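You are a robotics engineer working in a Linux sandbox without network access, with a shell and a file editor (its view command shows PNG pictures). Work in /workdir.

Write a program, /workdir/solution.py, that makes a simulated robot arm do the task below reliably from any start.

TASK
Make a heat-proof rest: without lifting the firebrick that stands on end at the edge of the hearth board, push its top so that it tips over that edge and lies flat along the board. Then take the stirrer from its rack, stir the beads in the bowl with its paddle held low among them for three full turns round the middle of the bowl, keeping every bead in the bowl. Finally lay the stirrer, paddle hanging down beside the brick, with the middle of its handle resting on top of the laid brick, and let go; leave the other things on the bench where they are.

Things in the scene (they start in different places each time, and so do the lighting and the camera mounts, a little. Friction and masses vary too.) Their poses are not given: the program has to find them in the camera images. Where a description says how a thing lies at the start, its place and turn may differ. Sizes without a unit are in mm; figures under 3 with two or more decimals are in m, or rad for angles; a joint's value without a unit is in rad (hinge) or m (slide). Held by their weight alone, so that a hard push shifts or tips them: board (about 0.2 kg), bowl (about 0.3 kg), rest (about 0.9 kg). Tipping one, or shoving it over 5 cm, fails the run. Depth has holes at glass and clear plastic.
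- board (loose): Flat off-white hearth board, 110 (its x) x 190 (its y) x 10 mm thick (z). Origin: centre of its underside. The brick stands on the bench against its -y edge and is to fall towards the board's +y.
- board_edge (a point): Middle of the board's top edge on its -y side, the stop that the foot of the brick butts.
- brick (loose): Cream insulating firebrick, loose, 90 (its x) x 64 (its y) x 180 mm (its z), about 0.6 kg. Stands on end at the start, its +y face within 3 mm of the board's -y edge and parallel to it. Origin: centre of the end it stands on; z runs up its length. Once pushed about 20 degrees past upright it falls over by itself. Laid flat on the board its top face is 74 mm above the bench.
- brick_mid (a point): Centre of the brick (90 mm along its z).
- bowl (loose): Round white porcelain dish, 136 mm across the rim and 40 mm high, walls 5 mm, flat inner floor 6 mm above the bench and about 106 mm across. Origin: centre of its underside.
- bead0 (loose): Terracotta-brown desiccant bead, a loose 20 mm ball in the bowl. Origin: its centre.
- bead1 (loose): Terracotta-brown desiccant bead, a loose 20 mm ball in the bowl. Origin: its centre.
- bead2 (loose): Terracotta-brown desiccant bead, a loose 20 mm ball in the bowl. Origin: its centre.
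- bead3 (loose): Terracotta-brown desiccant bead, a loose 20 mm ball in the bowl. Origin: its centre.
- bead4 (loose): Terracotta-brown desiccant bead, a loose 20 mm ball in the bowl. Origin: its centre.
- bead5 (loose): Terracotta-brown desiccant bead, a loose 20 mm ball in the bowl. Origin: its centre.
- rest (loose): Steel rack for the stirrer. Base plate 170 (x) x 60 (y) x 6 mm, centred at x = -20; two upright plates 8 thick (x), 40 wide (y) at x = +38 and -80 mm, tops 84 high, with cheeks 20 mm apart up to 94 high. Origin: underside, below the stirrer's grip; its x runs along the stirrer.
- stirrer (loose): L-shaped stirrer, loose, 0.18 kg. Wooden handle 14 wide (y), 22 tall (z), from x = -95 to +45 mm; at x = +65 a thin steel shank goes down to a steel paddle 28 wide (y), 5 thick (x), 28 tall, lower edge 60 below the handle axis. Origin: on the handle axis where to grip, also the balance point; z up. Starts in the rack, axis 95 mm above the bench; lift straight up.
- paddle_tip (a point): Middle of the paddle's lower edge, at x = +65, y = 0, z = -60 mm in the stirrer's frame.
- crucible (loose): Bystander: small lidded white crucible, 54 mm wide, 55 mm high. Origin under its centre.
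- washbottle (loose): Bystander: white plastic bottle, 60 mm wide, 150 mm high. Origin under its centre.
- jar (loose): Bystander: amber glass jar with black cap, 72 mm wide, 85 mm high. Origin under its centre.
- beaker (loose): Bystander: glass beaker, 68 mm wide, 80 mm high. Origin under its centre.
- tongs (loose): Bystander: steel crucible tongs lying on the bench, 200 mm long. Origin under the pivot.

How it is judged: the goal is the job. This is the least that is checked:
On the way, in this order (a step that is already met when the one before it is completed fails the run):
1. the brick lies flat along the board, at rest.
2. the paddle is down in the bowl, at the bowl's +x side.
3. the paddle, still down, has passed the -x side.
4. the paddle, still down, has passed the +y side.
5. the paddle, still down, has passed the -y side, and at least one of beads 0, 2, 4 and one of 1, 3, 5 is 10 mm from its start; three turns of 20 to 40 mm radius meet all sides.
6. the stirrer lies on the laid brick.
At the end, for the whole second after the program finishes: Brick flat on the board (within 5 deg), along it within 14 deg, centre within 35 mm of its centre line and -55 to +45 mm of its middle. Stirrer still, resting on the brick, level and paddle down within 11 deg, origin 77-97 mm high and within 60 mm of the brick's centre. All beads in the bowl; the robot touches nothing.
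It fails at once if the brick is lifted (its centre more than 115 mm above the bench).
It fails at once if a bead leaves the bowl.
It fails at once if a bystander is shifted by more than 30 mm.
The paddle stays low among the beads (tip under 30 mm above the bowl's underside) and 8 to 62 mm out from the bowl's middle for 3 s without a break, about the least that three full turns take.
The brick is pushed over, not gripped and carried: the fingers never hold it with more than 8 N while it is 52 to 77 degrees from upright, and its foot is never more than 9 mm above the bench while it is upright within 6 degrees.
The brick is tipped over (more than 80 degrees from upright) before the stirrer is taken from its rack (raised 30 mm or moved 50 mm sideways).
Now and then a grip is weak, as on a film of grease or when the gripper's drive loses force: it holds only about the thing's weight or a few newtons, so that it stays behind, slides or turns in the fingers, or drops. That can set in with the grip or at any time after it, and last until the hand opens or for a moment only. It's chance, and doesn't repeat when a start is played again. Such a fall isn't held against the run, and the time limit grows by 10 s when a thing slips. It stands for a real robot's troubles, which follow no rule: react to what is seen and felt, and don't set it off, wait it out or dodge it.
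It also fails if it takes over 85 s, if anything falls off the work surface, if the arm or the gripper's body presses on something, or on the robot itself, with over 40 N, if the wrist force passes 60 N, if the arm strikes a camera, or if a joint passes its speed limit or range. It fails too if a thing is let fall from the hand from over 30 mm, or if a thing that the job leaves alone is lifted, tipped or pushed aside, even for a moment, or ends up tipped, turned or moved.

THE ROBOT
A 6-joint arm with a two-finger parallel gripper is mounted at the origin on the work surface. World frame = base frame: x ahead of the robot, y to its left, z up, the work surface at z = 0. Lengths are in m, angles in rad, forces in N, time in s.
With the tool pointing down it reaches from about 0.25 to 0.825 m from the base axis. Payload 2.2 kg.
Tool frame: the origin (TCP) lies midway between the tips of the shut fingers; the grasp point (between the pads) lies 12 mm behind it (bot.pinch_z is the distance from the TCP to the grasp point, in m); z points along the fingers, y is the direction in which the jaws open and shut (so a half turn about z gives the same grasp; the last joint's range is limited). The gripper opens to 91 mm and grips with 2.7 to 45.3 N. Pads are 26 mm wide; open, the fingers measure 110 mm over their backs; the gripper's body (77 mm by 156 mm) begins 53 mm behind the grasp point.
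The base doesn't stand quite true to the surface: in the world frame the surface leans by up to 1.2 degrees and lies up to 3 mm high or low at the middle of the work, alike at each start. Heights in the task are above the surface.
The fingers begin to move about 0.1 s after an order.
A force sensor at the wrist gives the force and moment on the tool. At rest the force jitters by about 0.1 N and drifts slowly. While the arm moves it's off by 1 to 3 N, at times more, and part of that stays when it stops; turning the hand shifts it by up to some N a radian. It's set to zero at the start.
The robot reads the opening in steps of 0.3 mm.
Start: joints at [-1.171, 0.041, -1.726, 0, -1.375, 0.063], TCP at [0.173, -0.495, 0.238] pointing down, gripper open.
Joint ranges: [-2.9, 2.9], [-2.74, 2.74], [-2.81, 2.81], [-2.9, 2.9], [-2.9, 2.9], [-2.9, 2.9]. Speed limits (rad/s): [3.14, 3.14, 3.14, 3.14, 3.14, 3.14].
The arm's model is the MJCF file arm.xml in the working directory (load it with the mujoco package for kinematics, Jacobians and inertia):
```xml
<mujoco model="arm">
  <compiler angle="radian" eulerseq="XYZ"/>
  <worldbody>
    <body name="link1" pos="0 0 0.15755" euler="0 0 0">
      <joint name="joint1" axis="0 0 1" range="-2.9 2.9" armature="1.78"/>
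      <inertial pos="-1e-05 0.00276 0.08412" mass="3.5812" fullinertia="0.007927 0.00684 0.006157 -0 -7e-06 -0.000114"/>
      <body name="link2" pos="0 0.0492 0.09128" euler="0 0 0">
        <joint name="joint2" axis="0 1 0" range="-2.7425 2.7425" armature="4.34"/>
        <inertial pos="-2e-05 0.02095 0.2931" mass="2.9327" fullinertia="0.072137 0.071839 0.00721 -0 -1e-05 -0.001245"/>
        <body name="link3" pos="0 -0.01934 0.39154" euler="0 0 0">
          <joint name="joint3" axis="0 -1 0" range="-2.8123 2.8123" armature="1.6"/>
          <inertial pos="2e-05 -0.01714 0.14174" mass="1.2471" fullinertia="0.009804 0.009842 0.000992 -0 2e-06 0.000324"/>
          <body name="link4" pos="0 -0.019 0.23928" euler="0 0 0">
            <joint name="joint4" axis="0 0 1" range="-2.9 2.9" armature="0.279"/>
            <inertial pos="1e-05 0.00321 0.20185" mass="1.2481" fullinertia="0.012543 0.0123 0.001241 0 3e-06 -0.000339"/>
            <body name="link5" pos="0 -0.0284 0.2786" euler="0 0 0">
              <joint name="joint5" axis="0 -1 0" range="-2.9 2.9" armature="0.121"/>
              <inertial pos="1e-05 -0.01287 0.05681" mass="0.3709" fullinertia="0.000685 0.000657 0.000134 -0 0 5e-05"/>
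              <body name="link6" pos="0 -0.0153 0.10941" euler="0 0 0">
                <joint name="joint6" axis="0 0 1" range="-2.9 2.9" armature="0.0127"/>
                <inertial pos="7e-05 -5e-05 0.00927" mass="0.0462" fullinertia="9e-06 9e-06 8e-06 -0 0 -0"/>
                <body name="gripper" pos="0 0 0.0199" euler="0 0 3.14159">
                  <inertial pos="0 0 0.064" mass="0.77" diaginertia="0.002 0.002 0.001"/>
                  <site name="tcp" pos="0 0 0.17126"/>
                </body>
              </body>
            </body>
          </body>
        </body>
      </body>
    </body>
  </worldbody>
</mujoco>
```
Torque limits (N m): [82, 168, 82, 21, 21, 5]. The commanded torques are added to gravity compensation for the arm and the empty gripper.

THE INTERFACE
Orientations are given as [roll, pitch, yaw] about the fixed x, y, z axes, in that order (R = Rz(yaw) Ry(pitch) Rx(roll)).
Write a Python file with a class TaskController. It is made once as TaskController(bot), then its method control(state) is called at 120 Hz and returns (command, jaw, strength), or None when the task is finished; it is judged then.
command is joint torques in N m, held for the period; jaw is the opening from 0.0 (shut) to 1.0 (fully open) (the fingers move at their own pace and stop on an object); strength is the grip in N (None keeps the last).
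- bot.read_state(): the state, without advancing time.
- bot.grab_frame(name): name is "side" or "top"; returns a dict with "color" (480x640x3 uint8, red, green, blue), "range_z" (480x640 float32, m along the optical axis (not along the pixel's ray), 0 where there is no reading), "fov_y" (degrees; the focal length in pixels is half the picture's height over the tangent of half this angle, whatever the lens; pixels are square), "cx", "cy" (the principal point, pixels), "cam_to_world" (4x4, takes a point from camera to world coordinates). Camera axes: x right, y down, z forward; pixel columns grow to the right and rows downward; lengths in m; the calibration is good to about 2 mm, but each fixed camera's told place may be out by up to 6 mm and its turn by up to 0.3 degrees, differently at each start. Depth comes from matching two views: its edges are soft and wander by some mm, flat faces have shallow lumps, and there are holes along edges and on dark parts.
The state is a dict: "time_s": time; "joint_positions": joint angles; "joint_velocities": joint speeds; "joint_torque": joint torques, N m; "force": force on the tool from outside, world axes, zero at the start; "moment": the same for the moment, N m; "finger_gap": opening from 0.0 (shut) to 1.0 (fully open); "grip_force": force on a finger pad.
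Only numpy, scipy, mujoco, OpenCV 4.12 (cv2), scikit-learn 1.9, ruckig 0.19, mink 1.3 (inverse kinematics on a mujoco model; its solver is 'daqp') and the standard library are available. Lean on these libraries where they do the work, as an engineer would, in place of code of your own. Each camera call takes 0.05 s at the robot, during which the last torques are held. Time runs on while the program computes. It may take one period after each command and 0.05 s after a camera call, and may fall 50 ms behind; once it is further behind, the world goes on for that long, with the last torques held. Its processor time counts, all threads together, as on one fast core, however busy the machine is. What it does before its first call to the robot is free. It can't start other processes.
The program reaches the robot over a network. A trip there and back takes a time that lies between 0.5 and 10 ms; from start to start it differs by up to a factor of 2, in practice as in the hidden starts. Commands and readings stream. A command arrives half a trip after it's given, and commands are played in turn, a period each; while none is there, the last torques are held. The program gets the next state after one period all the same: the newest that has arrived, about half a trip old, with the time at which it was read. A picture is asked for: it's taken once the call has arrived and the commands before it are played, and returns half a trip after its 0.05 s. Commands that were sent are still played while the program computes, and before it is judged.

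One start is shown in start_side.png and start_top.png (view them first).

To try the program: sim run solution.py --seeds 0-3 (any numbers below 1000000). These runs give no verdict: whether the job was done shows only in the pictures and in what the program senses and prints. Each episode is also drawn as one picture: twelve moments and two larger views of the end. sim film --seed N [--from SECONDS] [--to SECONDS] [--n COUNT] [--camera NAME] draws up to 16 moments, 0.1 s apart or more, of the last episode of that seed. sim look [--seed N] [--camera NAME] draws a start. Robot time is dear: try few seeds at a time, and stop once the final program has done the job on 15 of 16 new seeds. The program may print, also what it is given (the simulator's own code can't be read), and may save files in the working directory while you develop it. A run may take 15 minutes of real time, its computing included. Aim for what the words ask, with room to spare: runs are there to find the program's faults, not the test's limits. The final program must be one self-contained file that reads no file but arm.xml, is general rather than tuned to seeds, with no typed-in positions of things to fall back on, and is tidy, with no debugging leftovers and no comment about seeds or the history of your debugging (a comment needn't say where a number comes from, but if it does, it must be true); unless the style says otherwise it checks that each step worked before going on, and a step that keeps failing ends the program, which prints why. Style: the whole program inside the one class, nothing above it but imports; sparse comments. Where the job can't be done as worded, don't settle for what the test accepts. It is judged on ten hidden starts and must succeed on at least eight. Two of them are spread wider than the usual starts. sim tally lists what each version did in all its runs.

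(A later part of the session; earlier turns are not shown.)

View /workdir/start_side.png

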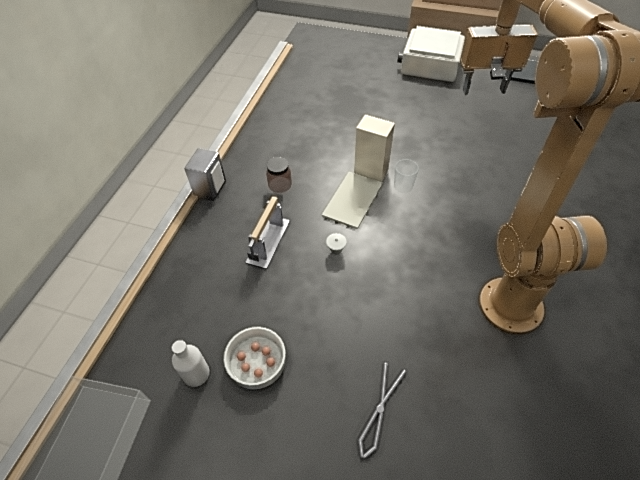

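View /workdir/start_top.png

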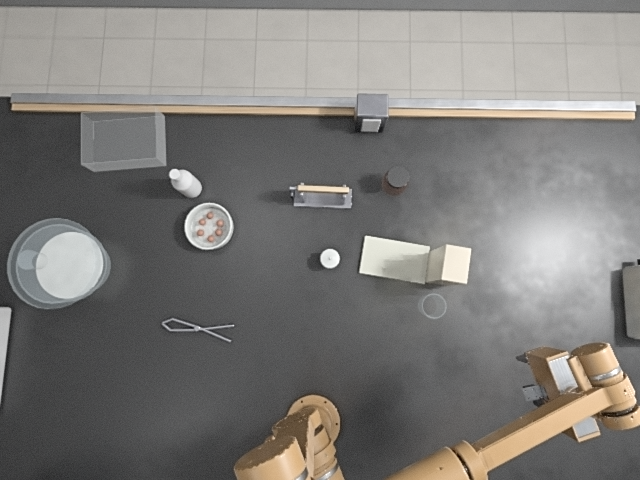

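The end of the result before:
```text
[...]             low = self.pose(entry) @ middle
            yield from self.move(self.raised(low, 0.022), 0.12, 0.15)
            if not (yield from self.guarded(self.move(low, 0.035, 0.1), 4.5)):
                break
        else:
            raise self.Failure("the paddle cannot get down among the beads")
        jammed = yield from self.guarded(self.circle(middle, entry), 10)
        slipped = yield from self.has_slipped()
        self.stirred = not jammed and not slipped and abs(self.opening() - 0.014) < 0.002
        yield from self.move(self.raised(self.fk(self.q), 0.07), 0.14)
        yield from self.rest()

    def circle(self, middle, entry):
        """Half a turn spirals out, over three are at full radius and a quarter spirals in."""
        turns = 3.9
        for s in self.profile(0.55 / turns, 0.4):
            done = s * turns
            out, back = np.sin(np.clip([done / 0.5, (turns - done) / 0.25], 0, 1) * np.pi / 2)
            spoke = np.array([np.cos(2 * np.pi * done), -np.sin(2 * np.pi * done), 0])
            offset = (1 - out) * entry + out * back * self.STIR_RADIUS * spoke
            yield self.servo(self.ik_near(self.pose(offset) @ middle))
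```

```bash
cd /workdir; cat > ends.py <<'E'
import sys,glob,cv2,numpy as np,os
t=[]
for s in sys.argv[1:]:
    im=cv2.imread(max(glob.glob(f'pics/film_*_{s}.png'),key=os.path.getmtime))[675:]
    a=np.hstack([im[80:400,90:500],im[90:410,700:1040]]);cv2.putText(a,s,(5,310),0,.8,(0,255,255),2);t.append(cv2.resize(a,None,fx=1.3,fy=1.3,interpolation=2))
cv2.imwrite('pics/e.png',np.vstack([np.hstack(t[i:i+2]) for i in range(0,len(t),2)]))
E
sim run solution.py --seeds 1000-1007 | sed 's/(forces smoothed.*limit)//' | grep -v -e printed: -e drawn | tee f1.log; python ends.py $(seq 1000 1007)
```

View /workdir/pics/e.png

```text
seed 1000: ran (36.97 s, 0.59 s of it while the program computed)
  peaks : {'wrist_N': 6.36, 'joint_speed': 0.6}
    Done.
seed 1001: ran (41.35 s, 0.67 s of it while the program computed)
  peaks : {'wrist_N': 7.37, 'joint_speed': 0.61}
    Done.
seed 1002: ran (38.03 s, 0.68 s of it while the program computed)
  peaks : {'wrist_N': 6.1, 'joint_speed': 0.61}
    Done.
seed 1003: ran (40.78 s, 0.68 s of it while the program computed)
  peaks : {'wrist_N': 5.28, 'joint_speed': 0.61}
    Done.
seed 1004: ran (69.28 s, 1.15 s of it while the program computed)
  peaks : {'wrist_N': 8.29, 'joint_speed': 0.61}
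    Recovering: the grip is weak.
    Recovering: the stirrer has moved in the fingers.
    Done.
seed 1005: ran (41.44 s, 0.72 s of it while the program computed)
  peaks : {'wrist_N': 5.7, 'joint_speed': 0.61}
    Done.
seed 1006: ran (37.65 s, 0.62 s of it while the program computed)
  peaks : {'wrist_N': 6.21, 'joint_speed': 0.61}
    Done.
seed 1007: ran (37.29 s, 0.61 s of it while the program computed)
  peaks : {'wrist_N': 7.29, 'joint_speed': 0.61}
    Done.
8 run
```

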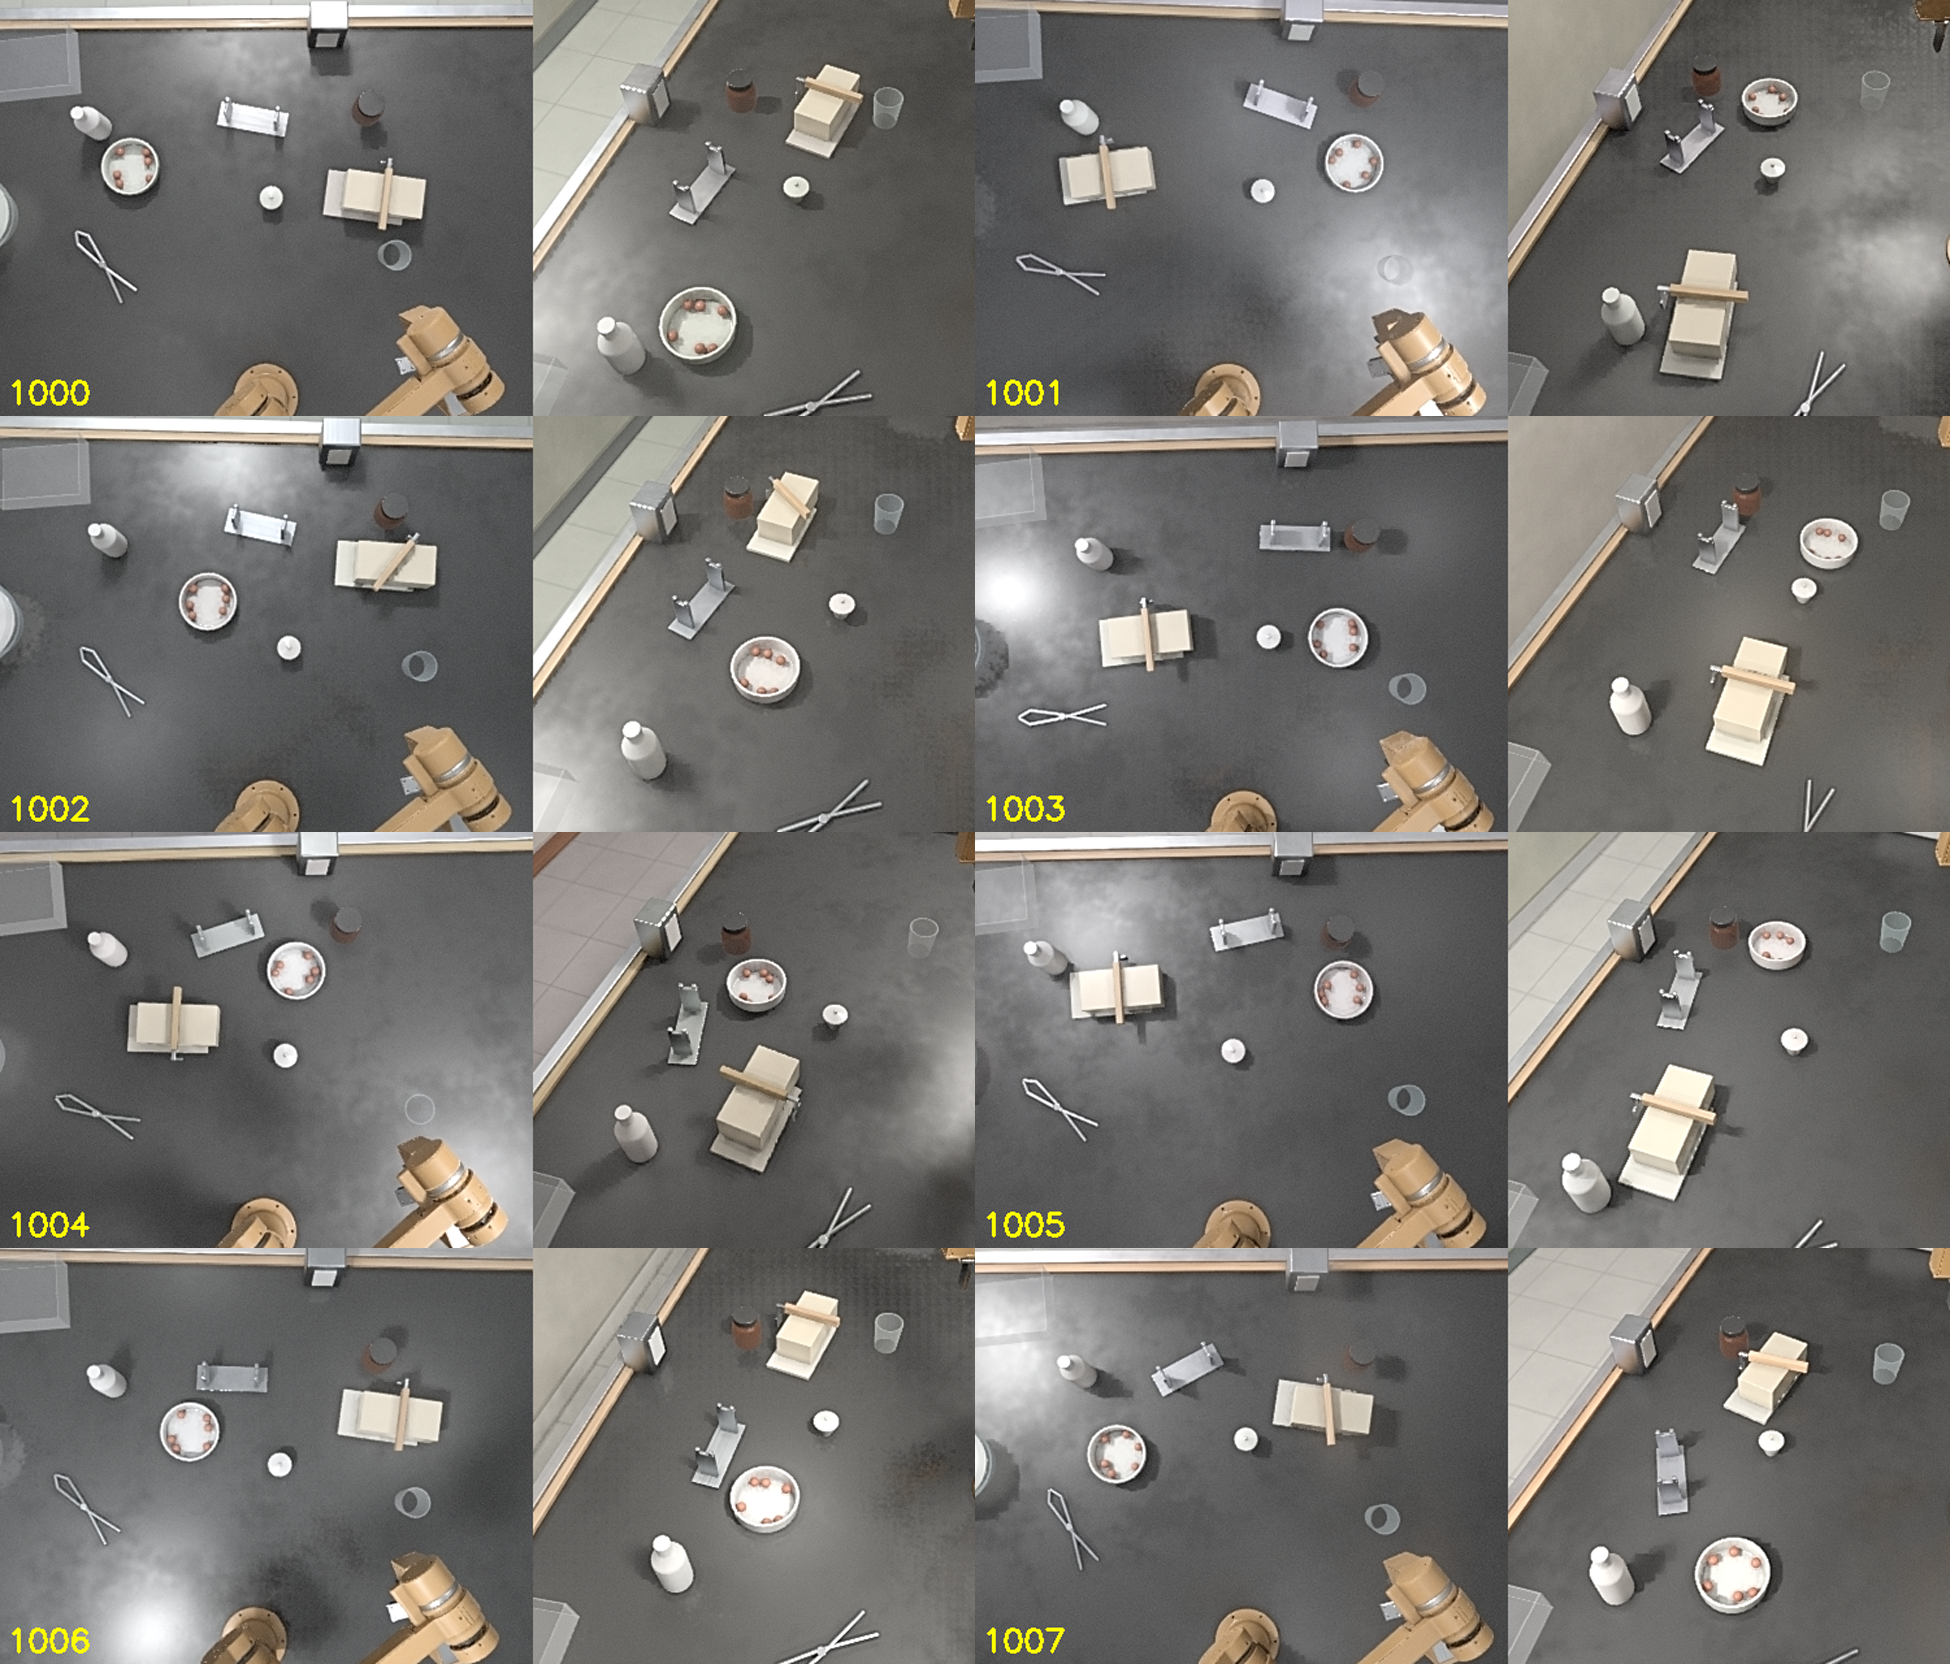

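```bash
cd /workdir; f=$(sim film --seed 1004 --from 16 --to 42 --n 12 --camera side | grep -o '/workdir/[^ ]*png'); cp $f pics/f.png; sim run solution.py --seeds 1008-1015 | sed 's/(forces smoothed.*limit)//' | grep -v -e printed: -e drawn | tee f2.log; python ends.py $(seq 1008 1015); sim tally | tail -14
```

View /workdir/pics/f.png

View /workdir/pics/e.png

```text
seed 1008: ran (37.31 s, 0.65 s of it while the program computed)
  peaks : {'wrist_N': 8.17, 'joint_speed': 0.61}
    Done.
seed 1009: ran (40.28 s, 0.76 s of it while the program computed)
  peaks : {'wrist_N': 8.98, 'joint_speed': 0.61}
    Done.
seed 1010: ran (35.98 s, 0.61 s of it while the program computed)
  peaks : {'wrist_N': 6.44, 'joint_speed': 0.61}
    Done.
seed 1011: ran (35.44 s, 0.62 s of it while the program computed)
  peaks : {'wrist_N': 7.55, 'joint_speed': 0.61}
    Done.
seed 1012: ran (42.86 s, 0.68 s of it while the program computed)
  peaks : {'wrist_N': 9.4, 'joint_speed': 0.61}
    Done.
seed 1013: ran (42.48 s, 0.79 s of it while the program computed)
  peaks : {'wrist_N': 7.16, 'joint_speed': 0.61}
    Done.
seed 1014: ran (36.54 s, 0.65 s of it while the program computed)
  peaks : {'wrist_N': 7.48, 'joint_speed': 0.61}
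    Done.
seed 1015: ran (38.72 s, 0.67 s of it while the program computed)
  peaks : {'wrist_N': 7.1, 'joint_speed': 0.61}
    Done.
8 run
versions 1-4: 23 runs
version 5, dev.py: 1 runs, on seeds 20; peak wrist force 30 N, highest fall 61 mm, largest shift of a thing to be left alone 2 mm
version 6, dev.py: 1 runs, on seeds 21; peak wrist force 9 N, highest fall 6 mm, largest shift of a thing to be left alone 0 mm
version 7, dev.py: 1 runs, on seeds 22; peak wrist force 6 N, highest fall 10 mm, largest shift of a thing to be left alone 0 mm
version 8, dev.py: 1 runs, on seeds 23; peak wrist force 8 N, highest fall 83 mm, largest shift of a thing to be left alone 0 mm
version 9, dev.py: 1 runs, on seeds 24; peak wrist force 5 N, highest fall 61 mm, largest shift of a thing to be left alone 0 mm
version 10, dev.py: 1 runs, on seeds 25; peak wrist force 15 N, highest fall 3 mm, largest shift of a thing to be left alone 0 mm
version 11, dev.py: 1 runs, on seeds 26; peak wrist force 8 N, highest fall 2 mm, largest shift of a thing to be left alone 0 mm
version 12, dev.py: 1 runs, on seeds 23; peak wrist force 8 N, highest fall 81 mm, largest shift of a thing to be left alone 0 mm
version 13, dev.py: 1 runs, on seeds 20; peak wrist force 10 N, highest fall 52 mm, largest shift of a thing to be left alone 6 mm
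version 14, dev.py: 1 runs, on seeds 27; peak wrist force 5 N, highest fall 80 mm, largest shift of a thing to be left alone 0 mm
version 15, dev.py: 1 runs, on seeds 28; peak wrist force 7 N, highest fall 61 mm, largest shift of a thing to be left alone 2 mm
version 16, solution.py as it stands: 16 runs, on seeds 1000-1015; peak wrist force 9 N, highest fall 4 mm, largest shift of a thing to be left alone 0 mm
```

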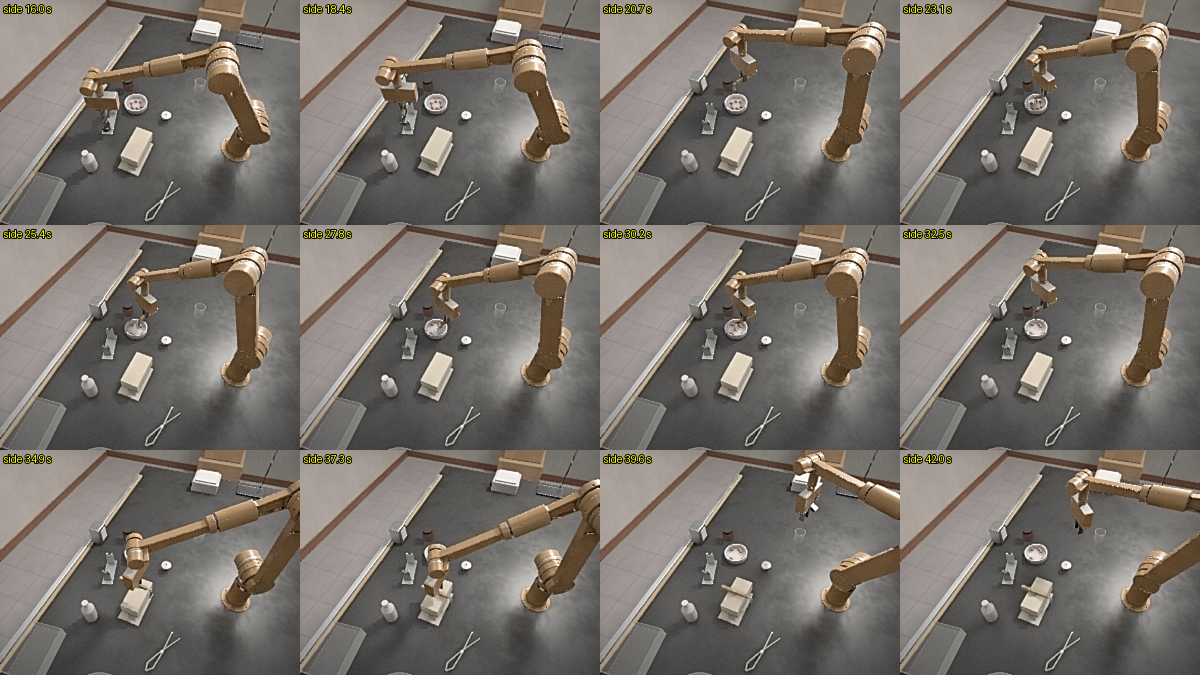

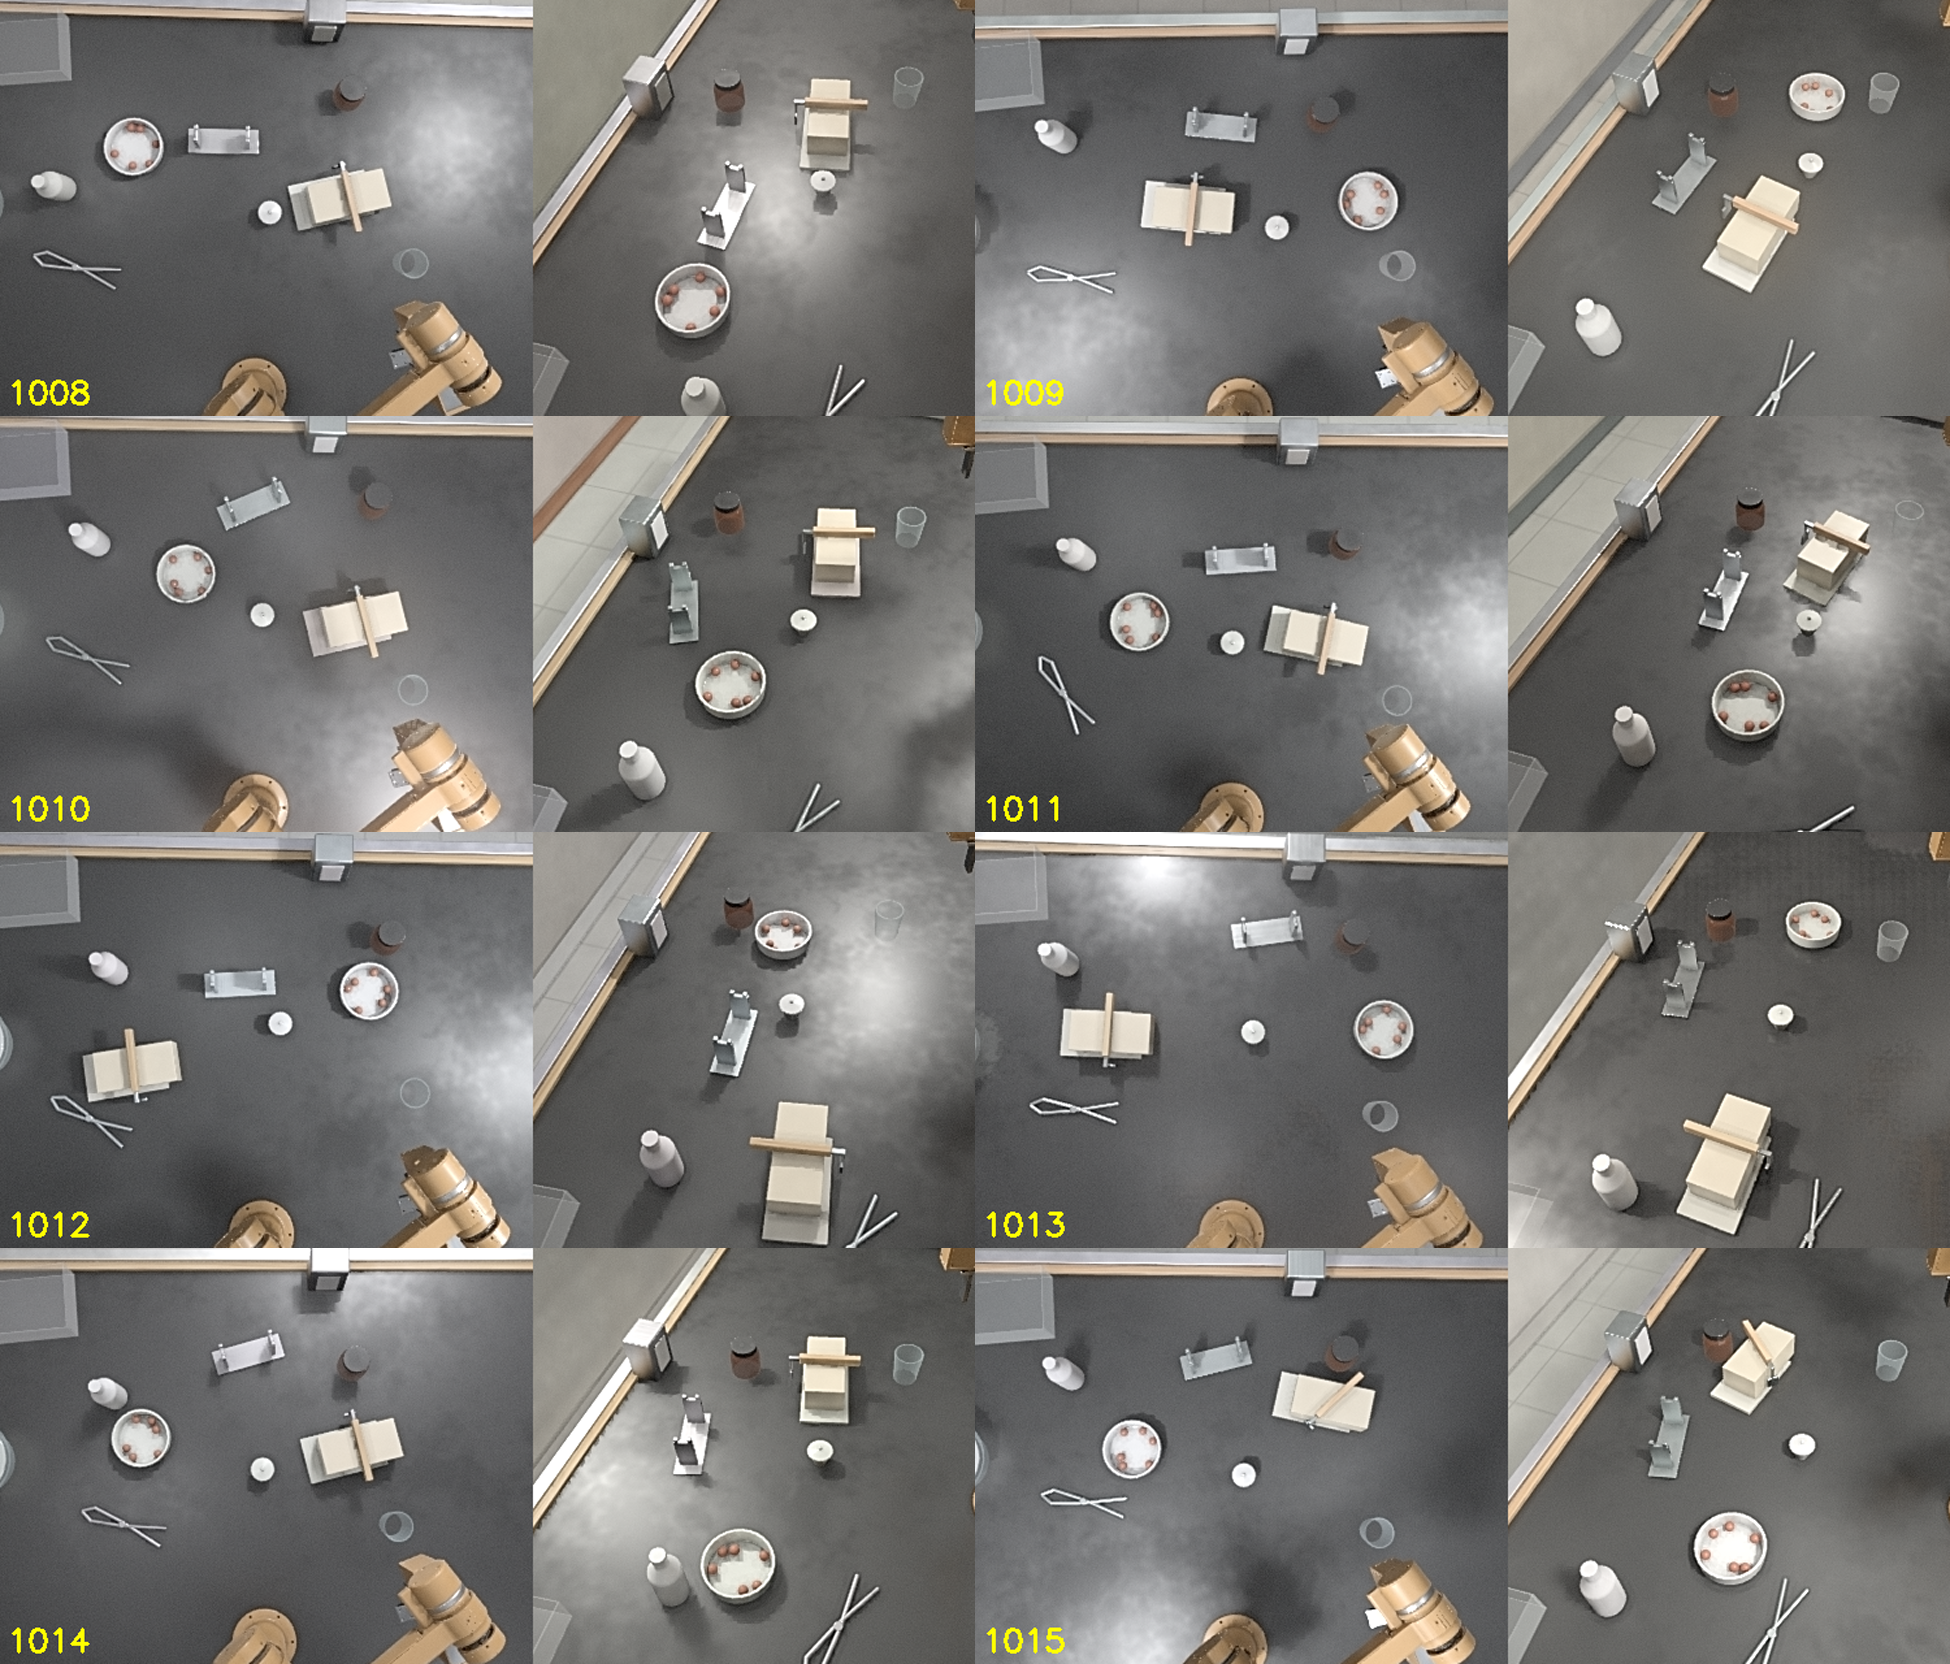

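```bash
cd /workdir; grep -n -E "print\(|open\(|pickle|#" solution.py; grep -n -E "^[a-zA-Z]" solution.py | grep -v import; for n in $(grep -oP "^    def \K\w+" solution.py); do [ $(grep -c "\b$n\b" solution.py) -lt 2 ] && echo once: $n; done; sim tally | tail -1
```

```text
41:    # Shapes as boxes: centre, half size.
84:            print("Done.")
86:            print(f"Giving up: {reason}.")
89:    # ---- The job ----
101:                print(f"Recovering: {reason}.")
210:            print("Recovering: the grip is weak.")
226:        print("Recovering: the stirrer has moved in the fingers.")
237:        # A bead under the paddle stops the descent; another way in is then tried.
300:    # ---- Choosing poses ----
402:    # ---- Motion ----
544:    # ---- Kinematics and geometry ----
642:    # ---- Vision ----
668:        # Pixels well behind a neighbour are smeared between an edge and its background.
925:    # ---- Scene model ----
937:        # Things too flat to show in depth, like the tongs, still show as sharp edges.
15:class TaskController:
once: __init__
once: control
version 16, solution.py as it stands: 16 runs, on seeds 1000-1015; peak wrist force 9 N, highest fall 4 mm, largest shift of a thing to be left alone 0 mm
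```

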